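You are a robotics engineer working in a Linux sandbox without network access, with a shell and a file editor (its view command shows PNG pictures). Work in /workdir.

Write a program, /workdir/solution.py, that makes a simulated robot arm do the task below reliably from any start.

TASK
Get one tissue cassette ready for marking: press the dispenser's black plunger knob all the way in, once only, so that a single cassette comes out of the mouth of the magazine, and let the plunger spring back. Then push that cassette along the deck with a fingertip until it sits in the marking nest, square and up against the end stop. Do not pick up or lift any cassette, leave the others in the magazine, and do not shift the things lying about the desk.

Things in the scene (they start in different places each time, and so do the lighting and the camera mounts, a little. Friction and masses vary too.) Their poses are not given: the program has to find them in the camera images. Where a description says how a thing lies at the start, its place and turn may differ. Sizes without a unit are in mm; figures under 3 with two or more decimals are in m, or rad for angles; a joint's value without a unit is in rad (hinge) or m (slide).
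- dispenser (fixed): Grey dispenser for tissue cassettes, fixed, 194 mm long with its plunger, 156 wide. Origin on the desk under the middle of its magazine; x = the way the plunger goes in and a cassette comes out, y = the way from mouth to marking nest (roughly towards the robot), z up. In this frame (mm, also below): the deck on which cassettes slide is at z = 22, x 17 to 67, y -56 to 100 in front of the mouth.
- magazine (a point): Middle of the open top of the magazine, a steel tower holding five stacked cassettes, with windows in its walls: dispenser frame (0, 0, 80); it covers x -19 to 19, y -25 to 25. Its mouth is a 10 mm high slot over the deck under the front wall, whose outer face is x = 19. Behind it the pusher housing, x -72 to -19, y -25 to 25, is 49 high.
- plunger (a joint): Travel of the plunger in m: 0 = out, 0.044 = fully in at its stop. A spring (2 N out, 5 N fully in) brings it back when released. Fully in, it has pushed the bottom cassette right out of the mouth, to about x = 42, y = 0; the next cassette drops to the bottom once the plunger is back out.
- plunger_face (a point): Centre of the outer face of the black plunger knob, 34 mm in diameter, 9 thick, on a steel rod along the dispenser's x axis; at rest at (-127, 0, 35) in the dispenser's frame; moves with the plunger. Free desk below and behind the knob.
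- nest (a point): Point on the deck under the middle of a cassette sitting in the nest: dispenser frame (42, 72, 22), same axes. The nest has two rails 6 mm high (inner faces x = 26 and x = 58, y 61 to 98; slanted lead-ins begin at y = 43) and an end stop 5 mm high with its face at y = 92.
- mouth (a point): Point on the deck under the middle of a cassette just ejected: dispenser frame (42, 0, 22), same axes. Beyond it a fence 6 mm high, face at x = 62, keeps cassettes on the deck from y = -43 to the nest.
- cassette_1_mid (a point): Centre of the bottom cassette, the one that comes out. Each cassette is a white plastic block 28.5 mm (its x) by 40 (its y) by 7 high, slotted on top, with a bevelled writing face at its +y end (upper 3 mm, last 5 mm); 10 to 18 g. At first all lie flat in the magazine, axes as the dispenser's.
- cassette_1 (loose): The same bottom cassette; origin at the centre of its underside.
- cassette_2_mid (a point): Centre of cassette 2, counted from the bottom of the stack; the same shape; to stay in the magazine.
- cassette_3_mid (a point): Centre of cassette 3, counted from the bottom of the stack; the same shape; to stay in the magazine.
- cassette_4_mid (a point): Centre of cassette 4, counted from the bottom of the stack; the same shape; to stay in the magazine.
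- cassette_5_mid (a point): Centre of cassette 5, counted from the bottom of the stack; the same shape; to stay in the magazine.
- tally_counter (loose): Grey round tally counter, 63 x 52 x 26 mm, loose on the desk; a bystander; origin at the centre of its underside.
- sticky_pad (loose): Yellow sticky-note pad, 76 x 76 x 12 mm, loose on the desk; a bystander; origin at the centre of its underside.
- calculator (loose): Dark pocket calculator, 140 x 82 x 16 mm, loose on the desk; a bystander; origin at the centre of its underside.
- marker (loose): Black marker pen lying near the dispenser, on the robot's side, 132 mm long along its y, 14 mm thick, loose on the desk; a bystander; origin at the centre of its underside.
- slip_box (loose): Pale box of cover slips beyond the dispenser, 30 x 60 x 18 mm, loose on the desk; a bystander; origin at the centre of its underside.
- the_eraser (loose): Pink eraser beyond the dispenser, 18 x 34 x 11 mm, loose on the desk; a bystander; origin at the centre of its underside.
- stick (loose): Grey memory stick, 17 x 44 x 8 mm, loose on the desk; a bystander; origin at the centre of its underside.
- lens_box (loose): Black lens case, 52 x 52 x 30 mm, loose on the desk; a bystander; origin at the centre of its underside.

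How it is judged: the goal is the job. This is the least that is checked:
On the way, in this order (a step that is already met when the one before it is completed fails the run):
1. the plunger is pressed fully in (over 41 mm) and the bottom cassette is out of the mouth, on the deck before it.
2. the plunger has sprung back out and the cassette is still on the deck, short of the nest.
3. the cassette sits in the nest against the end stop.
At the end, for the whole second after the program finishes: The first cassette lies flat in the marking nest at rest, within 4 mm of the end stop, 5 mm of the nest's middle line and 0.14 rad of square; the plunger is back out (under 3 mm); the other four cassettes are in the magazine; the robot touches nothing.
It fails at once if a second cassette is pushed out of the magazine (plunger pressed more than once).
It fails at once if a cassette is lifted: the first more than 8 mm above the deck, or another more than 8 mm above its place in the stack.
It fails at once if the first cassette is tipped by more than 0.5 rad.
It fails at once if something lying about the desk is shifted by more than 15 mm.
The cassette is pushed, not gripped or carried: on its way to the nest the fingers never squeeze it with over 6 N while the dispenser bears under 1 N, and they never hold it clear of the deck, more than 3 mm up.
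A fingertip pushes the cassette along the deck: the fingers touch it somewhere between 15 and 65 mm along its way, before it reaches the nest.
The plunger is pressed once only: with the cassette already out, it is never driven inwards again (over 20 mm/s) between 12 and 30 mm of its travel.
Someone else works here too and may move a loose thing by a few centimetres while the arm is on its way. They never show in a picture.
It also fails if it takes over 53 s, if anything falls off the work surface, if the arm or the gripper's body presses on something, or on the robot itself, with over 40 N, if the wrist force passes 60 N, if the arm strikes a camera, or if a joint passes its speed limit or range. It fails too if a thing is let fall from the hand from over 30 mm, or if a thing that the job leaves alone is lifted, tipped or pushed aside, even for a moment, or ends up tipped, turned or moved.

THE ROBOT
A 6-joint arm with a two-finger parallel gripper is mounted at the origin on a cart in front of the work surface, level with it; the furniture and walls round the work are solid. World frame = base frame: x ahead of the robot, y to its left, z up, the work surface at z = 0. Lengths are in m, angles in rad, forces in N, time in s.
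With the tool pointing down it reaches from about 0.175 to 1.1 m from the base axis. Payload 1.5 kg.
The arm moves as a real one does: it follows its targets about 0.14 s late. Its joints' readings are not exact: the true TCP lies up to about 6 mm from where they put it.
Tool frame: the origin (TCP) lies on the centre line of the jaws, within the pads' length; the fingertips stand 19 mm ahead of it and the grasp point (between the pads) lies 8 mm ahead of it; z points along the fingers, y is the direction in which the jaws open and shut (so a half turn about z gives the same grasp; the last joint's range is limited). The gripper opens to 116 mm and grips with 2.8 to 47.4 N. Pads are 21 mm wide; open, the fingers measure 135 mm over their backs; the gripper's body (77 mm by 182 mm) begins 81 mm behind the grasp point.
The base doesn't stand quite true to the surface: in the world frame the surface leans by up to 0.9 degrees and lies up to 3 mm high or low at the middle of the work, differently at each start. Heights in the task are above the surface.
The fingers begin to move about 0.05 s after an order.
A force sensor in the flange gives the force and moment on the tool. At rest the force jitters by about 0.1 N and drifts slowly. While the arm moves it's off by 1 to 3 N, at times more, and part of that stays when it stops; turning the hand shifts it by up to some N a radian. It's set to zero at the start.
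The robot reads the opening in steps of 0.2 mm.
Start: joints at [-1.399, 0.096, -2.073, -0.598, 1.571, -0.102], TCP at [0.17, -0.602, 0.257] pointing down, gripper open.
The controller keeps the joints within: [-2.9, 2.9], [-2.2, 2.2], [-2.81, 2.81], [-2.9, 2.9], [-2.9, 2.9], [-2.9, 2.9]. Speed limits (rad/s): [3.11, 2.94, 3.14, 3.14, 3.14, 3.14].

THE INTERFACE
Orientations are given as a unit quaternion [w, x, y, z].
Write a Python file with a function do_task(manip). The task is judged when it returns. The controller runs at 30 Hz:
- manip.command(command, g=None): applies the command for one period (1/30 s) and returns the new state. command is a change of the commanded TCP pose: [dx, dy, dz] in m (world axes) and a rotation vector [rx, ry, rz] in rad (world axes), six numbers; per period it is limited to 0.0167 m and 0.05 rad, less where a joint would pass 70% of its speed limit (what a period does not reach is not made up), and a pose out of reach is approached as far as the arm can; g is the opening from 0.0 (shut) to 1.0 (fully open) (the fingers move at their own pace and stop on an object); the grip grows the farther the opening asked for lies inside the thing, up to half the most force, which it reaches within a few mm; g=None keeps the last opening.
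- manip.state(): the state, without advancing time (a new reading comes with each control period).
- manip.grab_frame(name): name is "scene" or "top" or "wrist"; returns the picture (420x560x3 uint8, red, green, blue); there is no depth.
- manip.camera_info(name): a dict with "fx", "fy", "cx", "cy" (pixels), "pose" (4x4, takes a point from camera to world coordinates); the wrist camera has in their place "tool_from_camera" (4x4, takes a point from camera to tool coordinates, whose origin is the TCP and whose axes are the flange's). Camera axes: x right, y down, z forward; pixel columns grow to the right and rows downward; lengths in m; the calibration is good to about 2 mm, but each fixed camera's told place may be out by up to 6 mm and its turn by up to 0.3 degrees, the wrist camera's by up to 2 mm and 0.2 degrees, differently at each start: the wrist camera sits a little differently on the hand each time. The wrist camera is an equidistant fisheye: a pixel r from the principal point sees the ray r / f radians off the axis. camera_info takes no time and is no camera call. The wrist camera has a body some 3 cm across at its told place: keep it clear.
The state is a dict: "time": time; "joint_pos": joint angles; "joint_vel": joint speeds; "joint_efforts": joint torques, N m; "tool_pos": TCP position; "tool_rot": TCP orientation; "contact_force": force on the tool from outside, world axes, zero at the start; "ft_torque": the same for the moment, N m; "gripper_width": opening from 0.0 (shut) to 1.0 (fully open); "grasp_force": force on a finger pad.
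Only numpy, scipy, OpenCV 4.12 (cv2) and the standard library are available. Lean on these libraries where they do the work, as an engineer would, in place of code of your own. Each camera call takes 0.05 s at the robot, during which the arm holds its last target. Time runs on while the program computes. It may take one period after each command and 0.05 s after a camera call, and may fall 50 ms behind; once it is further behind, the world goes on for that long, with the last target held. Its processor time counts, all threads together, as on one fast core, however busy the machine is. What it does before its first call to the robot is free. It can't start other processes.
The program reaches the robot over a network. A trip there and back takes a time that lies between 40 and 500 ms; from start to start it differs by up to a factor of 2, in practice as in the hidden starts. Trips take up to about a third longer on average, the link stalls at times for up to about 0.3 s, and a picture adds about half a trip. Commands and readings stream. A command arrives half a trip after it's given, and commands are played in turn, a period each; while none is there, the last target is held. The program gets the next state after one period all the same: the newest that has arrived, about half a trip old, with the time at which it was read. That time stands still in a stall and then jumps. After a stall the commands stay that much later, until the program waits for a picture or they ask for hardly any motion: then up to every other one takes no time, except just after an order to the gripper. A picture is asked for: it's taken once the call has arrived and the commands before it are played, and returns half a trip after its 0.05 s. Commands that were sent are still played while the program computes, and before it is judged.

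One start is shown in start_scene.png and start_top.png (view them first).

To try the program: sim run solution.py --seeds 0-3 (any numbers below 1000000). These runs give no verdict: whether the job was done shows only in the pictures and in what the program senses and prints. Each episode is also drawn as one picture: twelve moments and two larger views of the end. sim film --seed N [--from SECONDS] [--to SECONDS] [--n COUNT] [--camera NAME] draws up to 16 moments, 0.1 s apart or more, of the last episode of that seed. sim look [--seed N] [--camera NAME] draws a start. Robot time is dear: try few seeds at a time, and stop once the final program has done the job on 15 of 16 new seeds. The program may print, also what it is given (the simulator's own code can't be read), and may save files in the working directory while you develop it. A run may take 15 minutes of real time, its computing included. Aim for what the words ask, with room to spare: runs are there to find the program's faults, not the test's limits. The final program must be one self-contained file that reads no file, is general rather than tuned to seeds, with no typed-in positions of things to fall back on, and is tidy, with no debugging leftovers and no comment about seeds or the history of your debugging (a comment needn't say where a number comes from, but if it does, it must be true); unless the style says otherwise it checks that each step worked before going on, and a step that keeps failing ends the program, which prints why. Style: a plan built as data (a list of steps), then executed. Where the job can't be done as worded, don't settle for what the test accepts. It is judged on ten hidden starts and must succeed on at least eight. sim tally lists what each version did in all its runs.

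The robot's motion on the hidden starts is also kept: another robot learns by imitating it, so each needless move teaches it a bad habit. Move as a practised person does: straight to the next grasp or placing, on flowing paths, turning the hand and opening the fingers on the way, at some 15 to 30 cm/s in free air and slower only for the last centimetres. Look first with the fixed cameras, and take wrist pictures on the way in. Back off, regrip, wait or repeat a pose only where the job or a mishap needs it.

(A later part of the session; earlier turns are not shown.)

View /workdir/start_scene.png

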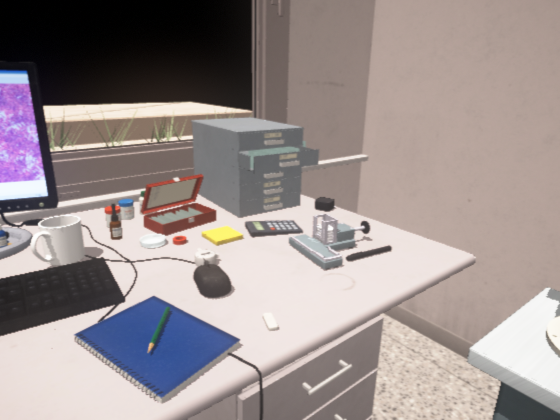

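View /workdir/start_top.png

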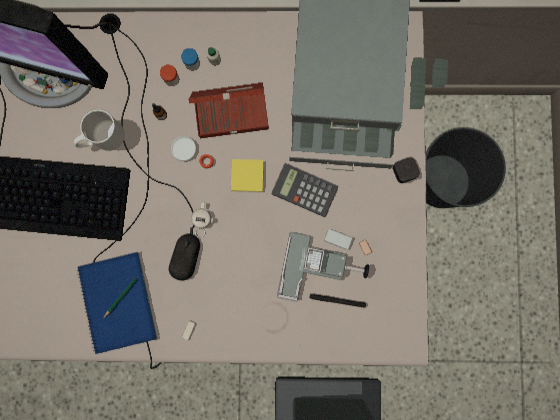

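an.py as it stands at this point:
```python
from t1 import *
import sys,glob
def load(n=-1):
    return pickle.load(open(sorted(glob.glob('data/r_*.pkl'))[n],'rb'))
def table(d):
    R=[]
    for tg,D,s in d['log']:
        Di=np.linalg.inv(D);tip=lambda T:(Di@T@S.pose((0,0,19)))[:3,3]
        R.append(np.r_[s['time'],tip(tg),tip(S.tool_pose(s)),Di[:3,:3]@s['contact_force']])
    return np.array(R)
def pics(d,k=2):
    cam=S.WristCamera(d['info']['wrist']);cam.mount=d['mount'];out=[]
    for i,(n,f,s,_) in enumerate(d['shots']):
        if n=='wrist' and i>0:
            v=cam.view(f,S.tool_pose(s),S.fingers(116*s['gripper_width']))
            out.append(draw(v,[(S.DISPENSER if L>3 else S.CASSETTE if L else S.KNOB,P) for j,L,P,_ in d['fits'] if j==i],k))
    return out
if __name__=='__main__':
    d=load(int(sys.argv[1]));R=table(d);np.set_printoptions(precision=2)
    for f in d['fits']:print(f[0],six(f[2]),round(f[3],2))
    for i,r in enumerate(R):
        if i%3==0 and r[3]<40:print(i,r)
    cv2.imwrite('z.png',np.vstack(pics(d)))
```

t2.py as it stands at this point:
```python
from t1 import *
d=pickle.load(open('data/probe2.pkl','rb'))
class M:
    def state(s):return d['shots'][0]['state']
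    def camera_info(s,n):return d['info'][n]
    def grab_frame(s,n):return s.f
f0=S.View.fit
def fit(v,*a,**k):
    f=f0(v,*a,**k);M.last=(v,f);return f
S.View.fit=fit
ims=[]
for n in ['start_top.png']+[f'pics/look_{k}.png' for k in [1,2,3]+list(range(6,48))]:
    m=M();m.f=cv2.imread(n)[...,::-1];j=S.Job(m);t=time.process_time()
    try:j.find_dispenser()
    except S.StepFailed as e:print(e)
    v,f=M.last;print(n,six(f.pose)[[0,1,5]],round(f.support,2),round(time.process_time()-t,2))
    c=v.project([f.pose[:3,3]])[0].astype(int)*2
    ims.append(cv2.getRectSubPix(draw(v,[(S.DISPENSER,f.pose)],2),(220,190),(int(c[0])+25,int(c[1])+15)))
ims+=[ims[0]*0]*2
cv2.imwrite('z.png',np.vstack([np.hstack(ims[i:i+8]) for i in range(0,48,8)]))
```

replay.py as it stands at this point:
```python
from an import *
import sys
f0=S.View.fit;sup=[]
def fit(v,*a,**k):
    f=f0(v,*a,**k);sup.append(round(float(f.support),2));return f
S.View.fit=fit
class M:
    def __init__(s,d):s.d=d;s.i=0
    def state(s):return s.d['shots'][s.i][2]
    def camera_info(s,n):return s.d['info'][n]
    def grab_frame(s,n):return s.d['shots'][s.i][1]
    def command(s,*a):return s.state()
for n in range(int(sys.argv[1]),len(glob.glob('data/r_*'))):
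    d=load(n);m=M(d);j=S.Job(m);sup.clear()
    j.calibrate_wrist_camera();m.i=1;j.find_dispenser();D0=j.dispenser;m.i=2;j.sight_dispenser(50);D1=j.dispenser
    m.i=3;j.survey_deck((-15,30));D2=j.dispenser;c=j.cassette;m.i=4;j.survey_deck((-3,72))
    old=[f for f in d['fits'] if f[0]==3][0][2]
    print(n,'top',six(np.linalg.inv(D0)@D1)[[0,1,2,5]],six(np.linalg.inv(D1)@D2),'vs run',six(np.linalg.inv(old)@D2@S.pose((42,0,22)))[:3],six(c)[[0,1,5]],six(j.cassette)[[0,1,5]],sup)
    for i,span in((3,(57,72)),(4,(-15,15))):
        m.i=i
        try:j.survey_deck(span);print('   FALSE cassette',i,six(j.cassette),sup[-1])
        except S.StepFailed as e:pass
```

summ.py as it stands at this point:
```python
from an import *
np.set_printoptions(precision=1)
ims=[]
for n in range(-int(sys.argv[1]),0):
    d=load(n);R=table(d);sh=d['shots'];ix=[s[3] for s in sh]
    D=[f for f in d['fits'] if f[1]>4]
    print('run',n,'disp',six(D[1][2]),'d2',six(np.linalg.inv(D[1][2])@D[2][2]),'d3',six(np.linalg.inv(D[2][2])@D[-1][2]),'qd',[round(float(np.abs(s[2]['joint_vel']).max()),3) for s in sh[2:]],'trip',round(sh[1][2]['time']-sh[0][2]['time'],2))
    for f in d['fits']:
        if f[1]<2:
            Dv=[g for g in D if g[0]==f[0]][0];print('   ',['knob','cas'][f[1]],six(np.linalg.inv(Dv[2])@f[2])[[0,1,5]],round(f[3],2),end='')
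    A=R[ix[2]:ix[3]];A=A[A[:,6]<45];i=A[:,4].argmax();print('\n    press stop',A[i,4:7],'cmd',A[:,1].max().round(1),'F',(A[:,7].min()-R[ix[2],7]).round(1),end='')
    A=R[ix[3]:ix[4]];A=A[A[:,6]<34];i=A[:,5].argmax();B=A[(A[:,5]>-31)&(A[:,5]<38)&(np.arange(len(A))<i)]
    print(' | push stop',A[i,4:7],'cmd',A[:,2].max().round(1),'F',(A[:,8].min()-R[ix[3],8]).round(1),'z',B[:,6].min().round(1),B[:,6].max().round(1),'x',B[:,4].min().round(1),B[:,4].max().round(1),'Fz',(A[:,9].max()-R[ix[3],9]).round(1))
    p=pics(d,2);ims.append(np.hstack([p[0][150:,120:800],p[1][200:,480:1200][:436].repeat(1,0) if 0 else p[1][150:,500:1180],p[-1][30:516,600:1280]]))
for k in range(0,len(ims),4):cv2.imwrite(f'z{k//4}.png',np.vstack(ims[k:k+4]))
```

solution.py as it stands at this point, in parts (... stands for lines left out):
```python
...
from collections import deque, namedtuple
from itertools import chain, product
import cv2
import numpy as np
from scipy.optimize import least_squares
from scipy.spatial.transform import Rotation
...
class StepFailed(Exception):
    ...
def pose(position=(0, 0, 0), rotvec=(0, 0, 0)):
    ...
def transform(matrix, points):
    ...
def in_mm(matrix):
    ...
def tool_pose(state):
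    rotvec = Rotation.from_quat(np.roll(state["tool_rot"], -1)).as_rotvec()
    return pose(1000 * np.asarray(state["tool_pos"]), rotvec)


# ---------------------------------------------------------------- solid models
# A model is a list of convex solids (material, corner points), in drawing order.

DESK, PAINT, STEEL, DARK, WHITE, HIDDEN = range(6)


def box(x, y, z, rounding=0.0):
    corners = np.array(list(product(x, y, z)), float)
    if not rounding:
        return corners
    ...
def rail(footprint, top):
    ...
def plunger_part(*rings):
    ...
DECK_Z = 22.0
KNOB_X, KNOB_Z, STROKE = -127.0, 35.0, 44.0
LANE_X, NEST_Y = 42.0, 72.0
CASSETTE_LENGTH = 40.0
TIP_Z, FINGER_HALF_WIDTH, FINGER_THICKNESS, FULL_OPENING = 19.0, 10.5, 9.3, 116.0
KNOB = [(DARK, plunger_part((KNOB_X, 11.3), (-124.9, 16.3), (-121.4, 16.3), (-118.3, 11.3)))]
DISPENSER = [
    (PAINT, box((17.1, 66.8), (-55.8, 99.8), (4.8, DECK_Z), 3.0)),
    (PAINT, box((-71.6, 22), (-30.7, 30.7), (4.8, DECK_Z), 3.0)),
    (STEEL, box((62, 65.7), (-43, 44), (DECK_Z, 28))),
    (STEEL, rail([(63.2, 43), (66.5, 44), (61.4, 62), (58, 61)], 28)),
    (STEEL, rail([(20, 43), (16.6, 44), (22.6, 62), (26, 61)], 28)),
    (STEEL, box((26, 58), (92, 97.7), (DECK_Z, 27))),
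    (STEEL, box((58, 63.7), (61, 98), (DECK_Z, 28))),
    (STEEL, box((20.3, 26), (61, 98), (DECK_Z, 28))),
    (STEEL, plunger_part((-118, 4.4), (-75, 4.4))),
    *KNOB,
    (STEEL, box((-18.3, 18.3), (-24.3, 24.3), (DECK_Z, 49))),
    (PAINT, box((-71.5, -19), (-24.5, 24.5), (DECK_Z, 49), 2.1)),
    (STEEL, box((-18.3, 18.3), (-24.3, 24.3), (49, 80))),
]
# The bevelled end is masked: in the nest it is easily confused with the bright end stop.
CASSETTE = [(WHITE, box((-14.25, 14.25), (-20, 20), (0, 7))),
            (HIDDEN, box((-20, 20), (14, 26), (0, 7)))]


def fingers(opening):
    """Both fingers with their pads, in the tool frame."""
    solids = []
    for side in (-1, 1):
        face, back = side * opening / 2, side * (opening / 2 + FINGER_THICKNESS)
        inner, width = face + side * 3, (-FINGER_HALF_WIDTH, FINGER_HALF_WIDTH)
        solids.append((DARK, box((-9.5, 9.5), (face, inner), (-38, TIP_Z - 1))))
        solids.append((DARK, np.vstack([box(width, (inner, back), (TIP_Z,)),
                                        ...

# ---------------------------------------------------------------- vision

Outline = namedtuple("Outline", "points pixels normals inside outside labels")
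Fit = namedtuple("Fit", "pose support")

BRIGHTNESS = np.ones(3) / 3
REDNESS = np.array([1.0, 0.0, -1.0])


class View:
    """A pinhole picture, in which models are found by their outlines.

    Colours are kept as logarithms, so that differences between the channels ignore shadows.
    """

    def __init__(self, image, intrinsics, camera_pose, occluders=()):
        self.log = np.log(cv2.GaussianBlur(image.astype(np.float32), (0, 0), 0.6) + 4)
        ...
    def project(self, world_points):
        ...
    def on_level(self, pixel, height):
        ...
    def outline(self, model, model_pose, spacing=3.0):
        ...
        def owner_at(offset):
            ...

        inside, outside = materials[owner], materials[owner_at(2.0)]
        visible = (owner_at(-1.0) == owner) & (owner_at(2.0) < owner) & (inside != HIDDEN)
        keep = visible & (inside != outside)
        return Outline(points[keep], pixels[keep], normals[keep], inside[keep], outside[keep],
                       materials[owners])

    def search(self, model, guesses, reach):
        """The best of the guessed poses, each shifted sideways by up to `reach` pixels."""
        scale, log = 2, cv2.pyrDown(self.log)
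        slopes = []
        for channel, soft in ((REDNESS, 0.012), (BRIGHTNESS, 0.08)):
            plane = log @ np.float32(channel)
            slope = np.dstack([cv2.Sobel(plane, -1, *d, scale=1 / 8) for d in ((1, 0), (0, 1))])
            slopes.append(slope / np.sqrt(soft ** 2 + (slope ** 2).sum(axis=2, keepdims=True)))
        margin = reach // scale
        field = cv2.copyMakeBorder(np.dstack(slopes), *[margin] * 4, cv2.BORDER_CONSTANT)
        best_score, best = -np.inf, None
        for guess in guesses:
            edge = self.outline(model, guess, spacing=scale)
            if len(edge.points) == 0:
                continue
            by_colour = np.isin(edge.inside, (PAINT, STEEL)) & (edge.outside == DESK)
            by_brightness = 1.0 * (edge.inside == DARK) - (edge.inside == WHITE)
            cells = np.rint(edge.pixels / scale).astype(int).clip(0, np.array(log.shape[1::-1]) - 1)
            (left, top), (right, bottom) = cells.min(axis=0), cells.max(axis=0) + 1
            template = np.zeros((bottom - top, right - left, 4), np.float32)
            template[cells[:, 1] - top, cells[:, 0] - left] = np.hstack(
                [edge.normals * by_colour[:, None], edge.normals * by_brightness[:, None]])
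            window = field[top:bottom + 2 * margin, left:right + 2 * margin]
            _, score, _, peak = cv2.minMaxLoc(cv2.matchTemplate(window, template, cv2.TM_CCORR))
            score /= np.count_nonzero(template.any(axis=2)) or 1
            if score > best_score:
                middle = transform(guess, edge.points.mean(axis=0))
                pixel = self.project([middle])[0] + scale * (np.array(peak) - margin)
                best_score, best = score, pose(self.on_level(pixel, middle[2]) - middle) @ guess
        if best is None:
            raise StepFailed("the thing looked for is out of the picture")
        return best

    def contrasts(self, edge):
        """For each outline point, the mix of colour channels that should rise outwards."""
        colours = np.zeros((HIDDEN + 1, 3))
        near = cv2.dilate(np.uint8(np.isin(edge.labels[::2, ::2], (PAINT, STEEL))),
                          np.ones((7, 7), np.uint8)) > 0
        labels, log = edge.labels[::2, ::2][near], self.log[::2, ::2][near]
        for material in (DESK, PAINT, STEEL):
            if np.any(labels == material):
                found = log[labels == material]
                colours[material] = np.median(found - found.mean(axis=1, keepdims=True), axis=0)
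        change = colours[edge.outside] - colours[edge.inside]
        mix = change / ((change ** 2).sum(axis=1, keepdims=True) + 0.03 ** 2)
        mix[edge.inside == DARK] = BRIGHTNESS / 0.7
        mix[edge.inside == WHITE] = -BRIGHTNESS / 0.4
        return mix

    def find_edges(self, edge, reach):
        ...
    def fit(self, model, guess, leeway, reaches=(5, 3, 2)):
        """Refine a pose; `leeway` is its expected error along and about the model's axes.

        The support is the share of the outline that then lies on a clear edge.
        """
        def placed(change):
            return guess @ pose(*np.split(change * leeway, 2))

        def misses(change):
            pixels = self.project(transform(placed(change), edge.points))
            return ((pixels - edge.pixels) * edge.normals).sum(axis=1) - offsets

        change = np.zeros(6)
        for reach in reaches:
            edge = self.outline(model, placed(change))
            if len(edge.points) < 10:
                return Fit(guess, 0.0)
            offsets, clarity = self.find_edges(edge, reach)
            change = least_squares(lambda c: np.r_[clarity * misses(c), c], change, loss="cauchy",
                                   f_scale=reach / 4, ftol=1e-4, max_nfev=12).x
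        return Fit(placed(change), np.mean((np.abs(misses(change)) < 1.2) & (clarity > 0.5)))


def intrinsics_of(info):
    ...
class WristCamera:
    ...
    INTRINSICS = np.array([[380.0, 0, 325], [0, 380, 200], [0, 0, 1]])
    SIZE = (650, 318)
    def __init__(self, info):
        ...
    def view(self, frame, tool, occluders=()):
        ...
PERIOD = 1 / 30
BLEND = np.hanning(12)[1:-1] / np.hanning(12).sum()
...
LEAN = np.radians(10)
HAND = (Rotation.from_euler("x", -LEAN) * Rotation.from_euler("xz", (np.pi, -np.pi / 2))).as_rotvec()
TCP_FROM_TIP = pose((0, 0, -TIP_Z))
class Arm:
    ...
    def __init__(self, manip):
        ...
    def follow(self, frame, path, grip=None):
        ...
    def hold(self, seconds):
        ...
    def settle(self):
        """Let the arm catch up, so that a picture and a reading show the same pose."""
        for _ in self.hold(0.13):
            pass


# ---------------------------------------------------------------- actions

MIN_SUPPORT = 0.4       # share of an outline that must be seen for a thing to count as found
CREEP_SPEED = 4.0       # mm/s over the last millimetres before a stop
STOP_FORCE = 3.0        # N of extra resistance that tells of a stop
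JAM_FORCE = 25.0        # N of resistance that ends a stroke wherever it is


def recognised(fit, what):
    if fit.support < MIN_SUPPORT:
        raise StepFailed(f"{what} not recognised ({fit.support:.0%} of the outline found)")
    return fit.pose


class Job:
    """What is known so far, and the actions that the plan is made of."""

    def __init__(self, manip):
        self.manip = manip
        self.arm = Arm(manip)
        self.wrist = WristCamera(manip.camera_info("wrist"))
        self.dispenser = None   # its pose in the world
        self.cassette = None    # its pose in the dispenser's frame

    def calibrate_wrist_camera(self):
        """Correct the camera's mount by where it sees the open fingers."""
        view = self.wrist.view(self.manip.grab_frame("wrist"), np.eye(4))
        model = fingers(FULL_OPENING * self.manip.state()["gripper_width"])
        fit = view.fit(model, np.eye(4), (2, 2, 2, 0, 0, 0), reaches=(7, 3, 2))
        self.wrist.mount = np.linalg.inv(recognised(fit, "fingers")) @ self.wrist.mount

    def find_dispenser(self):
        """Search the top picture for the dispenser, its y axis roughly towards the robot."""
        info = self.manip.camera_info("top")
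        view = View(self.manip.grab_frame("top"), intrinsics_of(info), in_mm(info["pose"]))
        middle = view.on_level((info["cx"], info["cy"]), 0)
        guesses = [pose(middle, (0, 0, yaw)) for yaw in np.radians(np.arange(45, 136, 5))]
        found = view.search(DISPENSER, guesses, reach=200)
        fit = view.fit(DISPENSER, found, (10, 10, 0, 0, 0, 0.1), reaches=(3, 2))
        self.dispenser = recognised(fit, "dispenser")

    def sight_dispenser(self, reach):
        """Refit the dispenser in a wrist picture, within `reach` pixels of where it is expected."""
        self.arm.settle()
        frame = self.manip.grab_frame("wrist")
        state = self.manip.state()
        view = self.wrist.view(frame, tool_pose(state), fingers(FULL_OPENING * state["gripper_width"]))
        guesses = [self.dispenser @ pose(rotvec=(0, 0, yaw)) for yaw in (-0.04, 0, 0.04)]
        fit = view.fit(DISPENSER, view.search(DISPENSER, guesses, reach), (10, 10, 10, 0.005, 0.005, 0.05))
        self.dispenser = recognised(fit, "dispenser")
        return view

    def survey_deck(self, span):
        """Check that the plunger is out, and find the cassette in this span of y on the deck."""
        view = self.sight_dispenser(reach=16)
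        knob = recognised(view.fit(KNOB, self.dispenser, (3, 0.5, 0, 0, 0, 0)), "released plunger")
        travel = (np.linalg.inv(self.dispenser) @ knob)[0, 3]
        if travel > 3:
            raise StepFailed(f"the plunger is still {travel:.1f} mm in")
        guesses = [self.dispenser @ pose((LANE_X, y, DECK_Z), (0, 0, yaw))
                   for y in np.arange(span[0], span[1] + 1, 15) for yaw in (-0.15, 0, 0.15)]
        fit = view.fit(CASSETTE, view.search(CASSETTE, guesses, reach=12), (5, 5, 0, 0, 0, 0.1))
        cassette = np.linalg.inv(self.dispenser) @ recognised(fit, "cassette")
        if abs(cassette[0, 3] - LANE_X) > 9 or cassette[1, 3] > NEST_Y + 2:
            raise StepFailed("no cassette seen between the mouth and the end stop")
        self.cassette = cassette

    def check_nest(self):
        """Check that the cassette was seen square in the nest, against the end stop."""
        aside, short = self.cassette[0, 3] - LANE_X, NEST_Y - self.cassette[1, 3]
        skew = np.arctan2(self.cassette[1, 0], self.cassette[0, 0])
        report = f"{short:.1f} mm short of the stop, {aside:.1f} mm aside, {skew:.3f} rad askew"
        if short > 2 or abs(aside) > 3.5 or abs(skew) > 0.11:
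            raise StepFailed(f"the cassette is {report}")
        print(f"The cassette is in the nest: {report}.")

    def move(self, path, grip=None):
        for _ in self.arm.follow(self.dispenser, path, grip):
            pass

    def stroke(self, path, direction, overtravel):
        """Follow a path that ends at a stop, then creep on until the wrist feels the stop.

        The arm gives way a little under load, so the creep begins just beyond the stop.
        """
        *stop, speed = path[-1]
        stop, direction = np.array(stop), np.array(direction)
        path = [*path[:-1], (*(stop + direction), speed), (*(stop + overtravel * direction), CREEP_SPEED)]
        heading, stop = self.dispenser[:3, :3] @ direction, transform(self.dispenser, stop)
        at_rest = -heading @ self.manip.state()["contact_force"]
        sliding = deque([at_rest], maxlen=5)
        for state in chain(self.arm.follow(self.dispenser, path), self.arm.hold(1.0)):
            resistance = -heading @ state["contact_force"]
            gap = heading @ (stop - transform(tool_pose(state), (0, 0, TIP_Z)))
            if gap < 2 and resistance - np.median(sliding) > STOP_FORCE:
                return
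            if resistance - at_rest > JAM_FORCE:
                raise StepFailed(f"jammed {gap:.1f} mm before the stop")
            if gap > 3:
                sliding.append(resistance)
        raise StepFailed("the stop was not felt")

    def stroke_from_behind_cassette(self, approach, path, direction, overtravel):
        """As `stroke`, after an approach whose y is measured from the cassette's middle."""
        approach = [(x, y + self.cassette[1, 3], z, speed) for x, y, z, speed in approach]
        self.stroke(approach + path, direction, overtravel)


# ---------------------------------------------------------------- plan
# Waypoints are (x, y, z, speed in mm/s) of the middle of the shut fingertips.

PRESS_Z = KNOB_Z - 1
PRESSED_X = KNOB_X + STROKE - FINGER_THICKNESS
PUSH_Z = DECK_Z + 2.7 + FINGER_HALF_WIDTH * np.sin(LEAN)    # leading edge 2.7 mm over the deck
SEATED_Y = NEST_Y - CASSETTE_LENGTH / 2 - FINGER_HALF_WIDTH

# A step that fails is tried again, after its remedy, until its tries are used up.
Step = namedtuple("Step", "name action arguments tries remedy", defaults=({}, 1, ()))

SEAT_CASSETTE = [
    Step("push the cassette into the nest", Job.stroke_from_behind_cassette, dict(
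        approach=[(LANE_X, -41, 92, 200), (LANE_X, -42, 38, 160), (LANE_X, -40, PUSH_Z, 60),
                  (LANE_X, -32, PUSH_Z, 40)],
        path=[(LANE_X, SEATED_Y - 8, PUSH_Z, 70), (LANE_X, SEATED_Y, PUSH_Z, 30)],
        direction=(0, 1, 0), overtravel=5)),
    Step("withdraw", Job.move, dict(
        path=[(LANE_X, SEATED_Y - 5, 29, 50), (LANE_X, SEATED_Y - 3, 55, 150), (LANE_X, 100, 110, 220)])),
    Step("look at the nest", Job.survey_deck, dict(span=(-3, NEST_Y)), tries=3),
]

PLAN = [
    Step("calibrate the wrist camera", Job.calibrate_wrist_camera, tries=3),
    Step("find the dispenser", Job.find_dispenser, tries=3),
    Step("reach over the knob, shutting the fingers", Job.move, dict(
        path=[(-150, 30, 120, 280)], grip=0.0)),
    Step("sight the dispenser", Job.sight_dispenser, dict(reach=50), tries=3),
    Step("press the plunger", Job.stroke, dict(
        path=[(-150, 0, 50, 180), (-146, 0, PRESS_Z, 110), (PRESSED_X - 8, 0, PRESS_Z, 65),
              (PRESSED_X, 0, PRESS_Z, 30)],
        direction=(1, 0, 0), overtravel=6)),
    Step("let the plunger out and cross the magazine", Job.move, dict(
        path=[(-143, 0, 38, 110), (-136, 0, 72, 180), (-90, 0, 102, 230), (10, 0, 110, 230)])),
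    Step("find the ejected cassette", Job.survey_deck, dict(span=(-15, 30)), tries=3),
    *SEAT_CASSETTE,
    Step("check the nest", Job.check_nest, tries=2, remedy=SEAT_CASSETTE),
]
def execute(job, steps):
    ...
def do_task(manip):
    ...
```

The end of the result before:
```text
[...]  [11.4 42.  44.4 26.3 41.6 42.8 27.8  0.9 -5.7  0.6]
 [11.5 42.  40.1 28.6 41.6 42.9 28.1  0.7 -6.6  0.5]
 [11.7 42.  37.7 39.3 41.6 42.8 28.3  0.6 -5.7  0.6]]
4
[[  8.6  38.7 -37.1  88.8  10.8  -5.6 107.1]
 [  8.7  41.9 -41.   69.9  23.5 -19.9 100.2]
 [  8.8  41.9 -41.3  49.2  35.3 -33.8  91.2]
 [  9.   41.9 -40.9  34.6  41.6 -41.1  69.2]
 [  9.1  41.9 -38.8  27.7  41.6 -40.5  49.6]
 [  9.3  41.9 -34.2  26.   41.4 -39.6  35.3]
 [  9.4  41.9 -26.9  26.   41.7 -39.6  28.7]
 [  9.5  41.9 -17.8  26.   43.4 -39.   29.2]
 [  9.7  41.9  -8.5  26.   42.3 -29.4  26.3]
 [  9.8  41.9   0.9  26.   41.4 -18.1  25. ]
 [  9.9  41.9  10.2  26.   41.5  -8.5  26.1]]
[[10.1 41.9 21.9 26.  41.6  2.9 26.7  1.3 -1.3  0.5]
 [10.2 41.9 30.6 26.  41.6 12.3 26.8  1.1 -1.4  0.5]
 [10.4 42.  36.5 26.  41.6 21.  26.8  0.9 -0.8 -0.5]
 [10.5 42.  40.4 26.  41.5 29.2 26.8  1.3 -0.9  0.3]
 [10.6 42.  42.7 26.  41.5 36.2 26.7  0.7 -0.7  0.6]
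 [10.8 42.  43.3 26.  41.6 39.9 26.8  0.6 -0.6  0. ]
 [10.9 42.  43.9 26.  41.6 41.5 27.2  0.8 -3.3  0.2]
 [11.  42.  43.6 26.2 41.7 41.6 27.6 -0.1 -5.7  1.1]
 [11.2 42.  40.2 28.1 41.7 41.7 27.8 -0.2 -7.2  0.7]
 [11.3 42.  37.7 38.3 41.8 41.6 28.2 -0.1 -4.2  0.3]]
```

```bash
cd /workdir; cat > t3.py <<'E'
from an import *
ims=[]
for n in range(5):
    d=load(n);cam=S.WristCamera(d['info']['wrist']);cam.mount=d['mount'];_,f,s,_=d['shots'][3]
    v=cam.view(f,S.tool_pose(s),S.fingers(0));P=[g for g in d['fits'] if g[0]==3 and g[1]==1][0][2]
    X,Y=np.meshgrid(np.arange(-20,20,.125),np.arange(-25,25,.125))
    q=v.project(S.transform(P,np.c_[X.ravel(),Y.ravel(),np.full(X.size,7)])).reshape(*X.shape,2)
    ims.append(cv2.remap(v.log.mean(2),np.float32(q),None,cv2.INTER_CUBIC))
    if n==2:
        D=[g for g in d['fits'] if g[0]==2][0][2]
        ft=v.fit(S.DISPENSER,v.search(S.DISPENSER,[D],16),(10,10,10,.005,.005,.05));big=draw(v,[(S.DISPENSER,ft.pose)],4)[450:,1000:2400];print(six(ft.pose))
A=np.mean([i-i.mean() for i in ims[1:]],0)
from scipy.signal import find_peaks,peak_widths
for p,o in((-A[:,180:230].mean(1),-25),(-A[:,140:180].mean(1),-25)):
    k=find_peaks(p,prominence=.1)[0];print(k*.125+o,peak_widths(p,k)[0]*.125)
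p=-A[k].mean(0);k=find_peaks(p,prominence=.1)[0];w=peak_widths(p,k);print(w[2]*.125-20,w[3]*.125-20)
top=np.hstack([np.uint8(np.clip((i-i.mean())*200+128,0,255)) for i in ims[:4]]+[np.zeros((400,120),np.uint8)])
cv2.imwrite('z.png',np.vstack([np.dstack([top]*3),big]))
E
python3 t3.py
```

View /workdir/z.png

```text
[663.08  62.95   1.98   0.41   2.55  99.48]
[-21.25  -15.     -9.5    -4.125   1.5     7.   ] [1.2342 1.8637 1.6387 1.9104 1.924  1.8968]
[-21.25  -15.     -9.5    -4.125   1.5     7.     20.25 ] [1.1643 1.8571 1.5879 1.8858 1.8861 1.8664 1.4638]
[-17.6428 -10.8163  -2.9492   5.1046] [-14.544   -5.1625   2.8935  10.8531]
```

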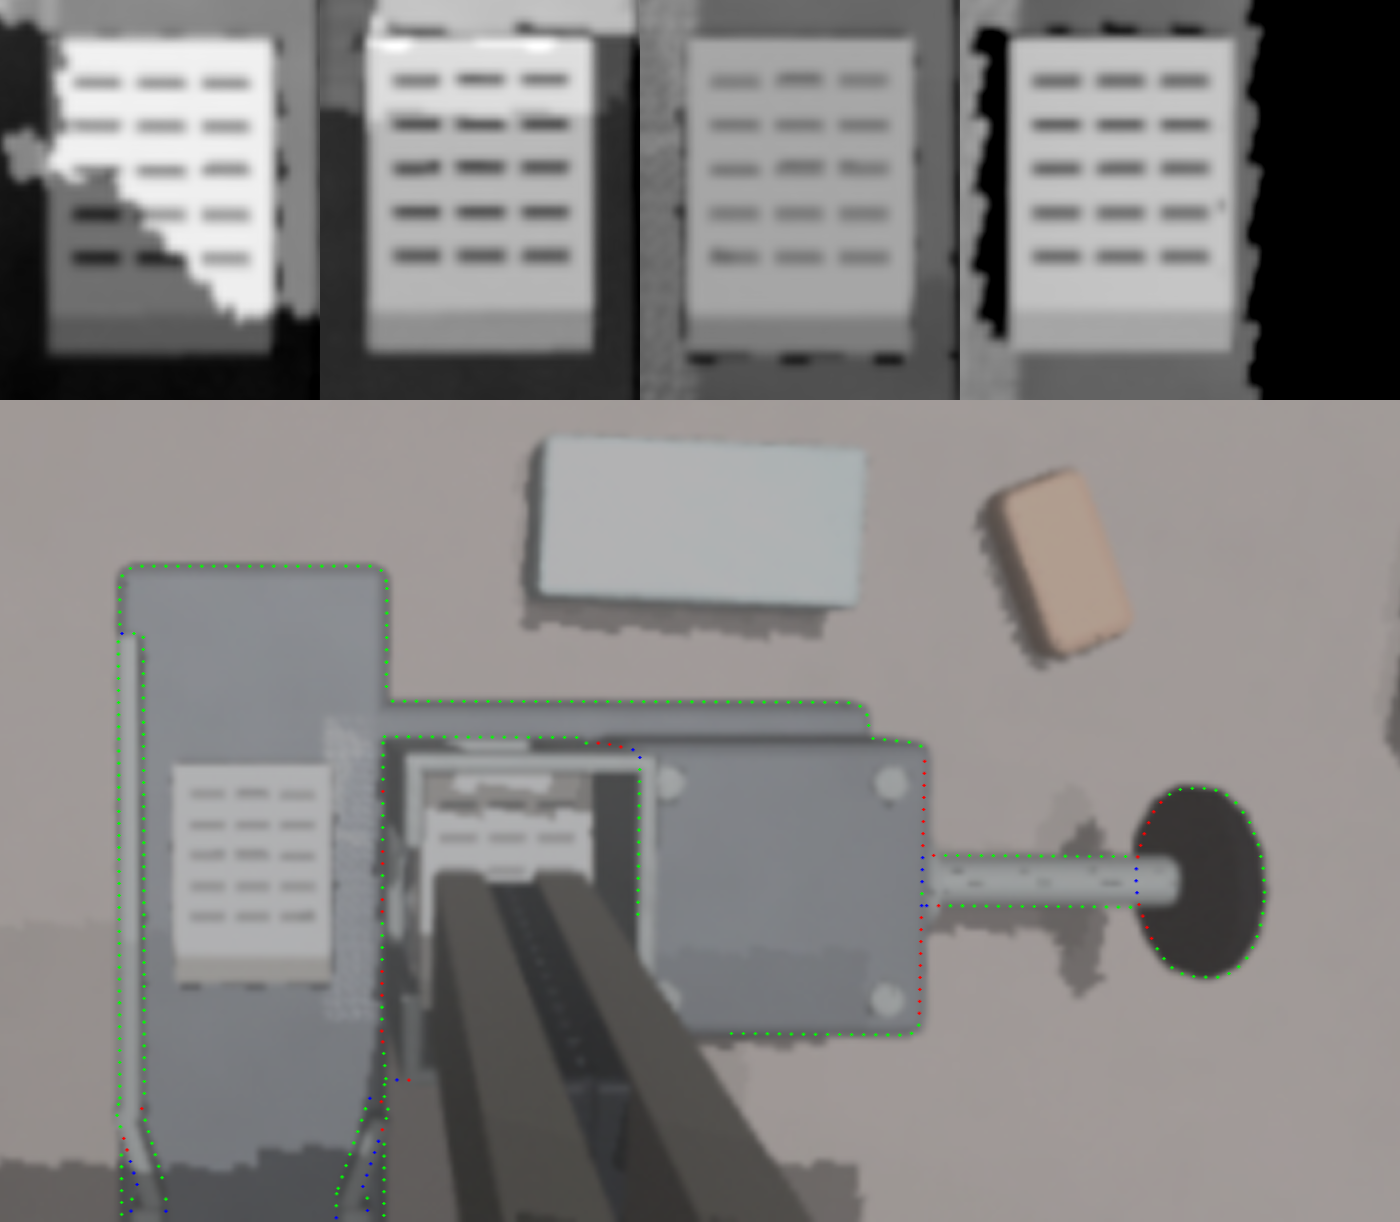

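```bash
cd /workdir; python3 - <<'E'
s=open('solution.py').read()
def rep(a,b):
    global s
    assert s.count(a)==1,a
    s=s.replace(a,b)
rep("DESK, PAINT, STEEL, DARK, WHITE, HIDDEN = range(6)","DESK, PAINT, STEEL, DARK, WHITE, SLOT, HIDDEN = range(7)")
rep("""CASSETTE = [(WHITE, box((-14.25, 14.25), (-20, 20), (0, 7))),
            (HIDDEN, box((-20, 20), (14, 26), (0, 7)))]""","""CASSETTE = [
    (WHITE, box((-14.25, 14.25), (-20, 20), (0, 7))),
    *[(SLOT, box((x - 2.9, x + 2.9), (y - 0.9, y + 0.9), (7,)))
      for x in (-8, 0, 8) for y in np.linspace(-15, 7, 5)],
    (HIDDEN, box((-20, 20), (14, 26), (0, 7))),
]""")
rep("REDNESS = np.array([1.0, 0.0, -1.0])\n","""REDNESS = np.array([1.0, 0.0, -1.0])
# Usual rise in log brightness from a material to its surroundings; 0 where colour tells better.
BRIGHTNESS_RISE = np.zeros(HIDDEN + 1)
BRIGHTNESS_RISE[[DARK, WHITE, SLOT]] = 0.7, -0.4, 0.15
""")
rep("def search(self, model, guesses, reach):","def search(self, model, guesses, reach, coarse=True):")
rep("scale, log = 2, cv2.pyrDown(self.log)","scale, log = (2, cv2.pyrDown(self.log)) if coarse else (1, self.log)")
rep("1.0 * (edge.inside == DARK) - (edge.inside == WHITE)","np.sign(BRIGHTNESS_RISE[edge.inside])")
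rep("""        mix[edge.inside == DARK] = BRIGHTNESS / 0.7
        mix[edge.inside == WHITE] = -BRIGHTNESS / 0.4
""","""        rise = BRIGHTNESS_RISE[edge.inside]
        mix[rise != 0] = BRIGHTNESS / rise[rise != 0, None]
""")
rep("""        change = np.zeros(6)
""","""        def residuals(change):
            scaled = clarity * misses(change) * 4 / reach
            return np.r_[0.4 * np.sign(scaled) * np.sqrt(np.log1p(scaled ** 2)), change]

        change = np.zeros(6)
""")
rep("""least_squares(lambda c: np.r_[clarity * misses(c), c], change, loss="cauchy",
                                   f_scale=reach / 4, ftol=1e-4, max_nfev=12).x""","least_squares(residuals, change, ftol=1e-4, max_nfev=12).x")
rep("def sight_dispenser(self, reach):\n        \"\"\"Refit the dispenser in a wrist picture, within `reach` pixels of where it is expected.\"\"\"","def sight_dispenser(self, reach, tilt):\n        \"\"\"Refit the dispenser in a wrist picture; it may be `reach` pixels and `tilt` rad off.\"\"\"")
rep("(10, 10, 10, 0.005, 0.005, 0.05)","(10, 10, 5, tilt, tilt, 0.05)")
rep("self.sight_dispenser(reach=16)","self.sight_dispenser(reach=16, tilt=0.001)")
rep("dict(reach=50)","dict(reach=50, tilt=0.008)")
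rep("        fit = view.fit(CASSETTE, view.search(CASSETTE, guesses, reach=12), (5, 5, 0, 0, 0, 0.1))","        found = view.search(CASSETTE, guesses, reach=12, coarse=False)\n        fit = view.fit(CASSETTE, found, (5, 5, 0, 0, 0, 0.1), reaches=(2, 2))")
rep("for yaw in (-0.15, 0, 0.15)]","for yaw in np.linspace(-0.16, 0.16, 5)]")
rep("15) for yaw in","15)\n                   for yaw in")
open('solution.py','w').write(s)
E
sed -i 's/sight_dispenser(50)/sight_dispenser(50,.008)/; s/except S.StepFailed as e:pass/except S.StepFailed as e:print("     ",e)/' replay.py; time OMP_NUM_THREADS=1 python3 replay.py 0;  OMP_NUM_THREADS=1 python3 t2.py | awk '{print $(NF-1)}' | sort | head -3
```

```text
0 top [-10.15  -6.77   4.99   0.12] [ 1.33  0.42  0.55  0.01 -0.01 -0.09] vs run [42.02  0.01 21.97] [41.75  0.45 -0.08] [41.97 72.24  0.07] [0.99, 0.74, 0.92, 0.94, 0.91, 0.95, 0.79, 0.91, 1.0]
      cassette not recognised (8% of the outline found)
      cassette not recognised (13% of the outline found)
1 top [-2.21 -8.54  0.35 -0.11] [ 1.15  1.54  1.3  -0.   -0.02 -0.2 ] vs run [41.81 -0.1  21.5 ] [41.67  0.5  -0.05] [41.21 71.96 -0.37] [0.95, 0.74, 0.72, 0.86, 0.93, 1.0, 0.8, 0.91, 0.99]
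      cassette not recognised (33% of the outline found)
      cassette not recognised (11% of the outline found)
2 top [-5.87  2.76  2.49 -0.51] [ 1.06  0.46  1.73  0.01  0.03 -0.08] vs run [42.04  0.08 24.  ] [41.81  0.39 -0.16] [40.95 72.21  0.28] [0.94, 0.79, 0.83, 0.86, 0.93, 1.0, 0.68, 0.92, 1.0]
      cassette not recognised (18% of the outline found)
      cassette not recognised (15% of the outline found)
3 top [-5.1  -1.13  0.06 -0.03] [ 2.92 -0.13  1.85 -0.   -0.01 -0.06] vs run [41.86 -0.   21.93] [41.66  0.53  0.05] [41.63 72.22 -0.05] [0.85, 0.93, 0.9, 0.95, 0.91, 0.97, 0.85, 0.91, 0.99]
      cassette not recognised (16% of the outline found)
      cassette not recognised (15% of the outline found)
4 top [  0.54 -12.04  -1.43  -0.2 ] [ 3.7   0.37  0.95  0.01 -0.   -0.  ] vs run [41.94  0.03 21.83] [41.62  0.44  0.04] [41.07 72.35  0.09] [0.93, 0.97, 0.91, 0.91, 0.9, 0.99, 0.78, 0.91, 1.0]
      cassette not recognised (7% of the outline found)
      cassette not recognised (17% of the outline found)
0.66
0.67
0.68

real	0m4.734s
user	0m4.590s
sys	0m0.124s
```

```bash
cd /workdir; sed -i 's/^MIN_SUPPORT = 0.4  /MIN_SUPPORT = 0.45 /' solution.py; sed -i 's/A=A\[A\[:,6\]<34\];i=A\[:,5\].argmax()/A=A[(A[:,6]<31)];i=A[:,8].argmin()/; s/A\[:,2\].max().round(1)/A[:i,2].max().round(1)/' summ.py; cat solution.py rec.py > dev_run.py; sim run dev_run.py --seeds 11,23,28,41 | grep -v drawn; python3 summ.py 4
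```

View /workdir/z0.png

```text
seed 11: ran (13.97 s, 0.56 s of it while the program computed)
  peaks (forces smoothed over 0.04 s; joint_speed as a share of its limit): {'wrist_N': 16.81, 'joint_speed': 0.31}
  printed:
    The cassette is in the nest: -0.3 mm short of the stop, -1.0 mm aside, 0.001 rad askew.
    supports [0.93, 0.97, 0.91, 0.96, 0.91, 1.0, 0.85, 0.89, 1.0] mount [-1.48 -0.1  -0.02]
    data/r_1799222020824.pkl
seed 23: ran (13.73 s, 0.57 s of it while the program computed)
  peaks (forces smoothed over 0.04 s; joint_speed as a share of its limit): {'wrist_N': 12.7, 'joint_speed': 0.2}
  printed:
    The cassette is in the nest: -0.1 mm short of the stop, -1.0 mm aside, -0.001 rad askew.
    supports [0.97, 0.93, 0.85, 0.96, 0.91, 1.0, 0.78, 0.92, 1.0] mount [-0.49 -0.54 -2.15]
    data/r_1799222020744.pkl
seed 28: ran (13.61 s, 0.55 s of it while the program computed)
  peaks (forces smoothed over 0.04 s; joint_speed as a share of its limit): {'wrist_N': 20.34, 'joint_speed': 0.26}
  printed:
    The cassette is in the nest: -0.0 mm short of the stop, -1.4 mm aside, 0.002 rad askew.
    supports [0.94, 0.89, 0.82, 0.92, 0.91, 1.0, 0.79, 0.92, 0.95] mount [ 1.01 -1.58  0.2 ]
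    data/r_1799222020057.pkl
seed 41: ran (13.72 s, 0.56 s of it while the program computed)
  peaks (forces smoothed over 0.04 s; joint_speed as a share of its limit): {'wrist_N': 9.88, 'joint_speed': 0.3}
  printed:
    The cassette is in the nest: -0.2 mm short of the stop, -0.5 mm aside, 0.002 rad askew.
    supports [0.93, 0.87, 0.88, 0.95, 0.91, 0.99, 0.84, 0.89, 1.0] mount [ 1.05 -0.7  -2.2 ]
    data/r_1799222019773.pkl
4 run
run -4 disp [475.1 163.9   3.2  -0.2   1.  101.4] d2 [ 1.1 -0.7  2.3 -0.   0.  -0.2] d3 [41.  74.6 20.6  0.   0.   0.1] qd [0.019, 0.019, 0.053] trip 0.12
    knob [-0.1  0.1 -0. ] 0.91    knob [-0.1  0.  -0. ] 0.89
    press stop [-92.4  -3.3  37.3] cmd -89.8 F -10.4 | push stop [41.5 42.9 29.1] cmd 44.8 F -7.9 z 25.5 27.5 x 41.0 41.6 Fz 1.3
run -3 disp [510.9 239.    5.8  -1.   -0.3  73.9] d2 [ 0.5  2.2 -0.2 -0.   0.   0. ] d3 [40.7 72.6 22.8 -0.   0.   0.3] qd [0.018, 0.008, 0.007] trip 0.14
    knob [-0.1  0.  -0. ] 0.91    knob [-0.1  0.1  0. ] 0.92
    press stop [-92.4  -0.6  35.8] cmd -90.3 F -14.7 | push stop [41.8 42.  28.2] cmd 44.0 F -6.4 z 25.2 27.4 x 41.5 43.1 Fz 0.3
run -2 disp [591.6 118.1   6.1  -0.7   0.4  76.7] d2 [ 2.9  1.4  0.6  0.   0.  -0.1] d3 [39.3 73.4 21.9 -0.   0.   0. ] qd [0.012, 0.028, 0.032] trip 0.15
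    knob [-0.  -0.1 -0. ] 0.91    knob [-0.1  0.   0. ] 0.92
    press stop [-91.5  -0.4  35.6] cmd -89.3 F -10.8 | push stop [41.5 41.8 30.9] cmd 53.2 F -7.3 z 24.9 27.3 x 41.5 42.0 Fz 0.7
run -1 disp [473.6  64.2  -1.5  -0.8   0.4  73.7] d2 [ 3.7  0.3  1.1  0.   0.  -0. ] d3 [39.1 73.3 22.   0.  -0.   0.1] qd [0.014, 0.026, 0.013] trip 0.17
    knob [-0.   0.1  0. ] 0.91    knob [-0.   0.1  0. ] 0.89
    press stop [-91.   -0.   35.4] cmd -88.3 F -14.2 | push stop [41.7 41.9 28.3] cmd 44.1 F -6.6 z 25.6 27.3 x 41.5 42.2 Fz 0.6
```

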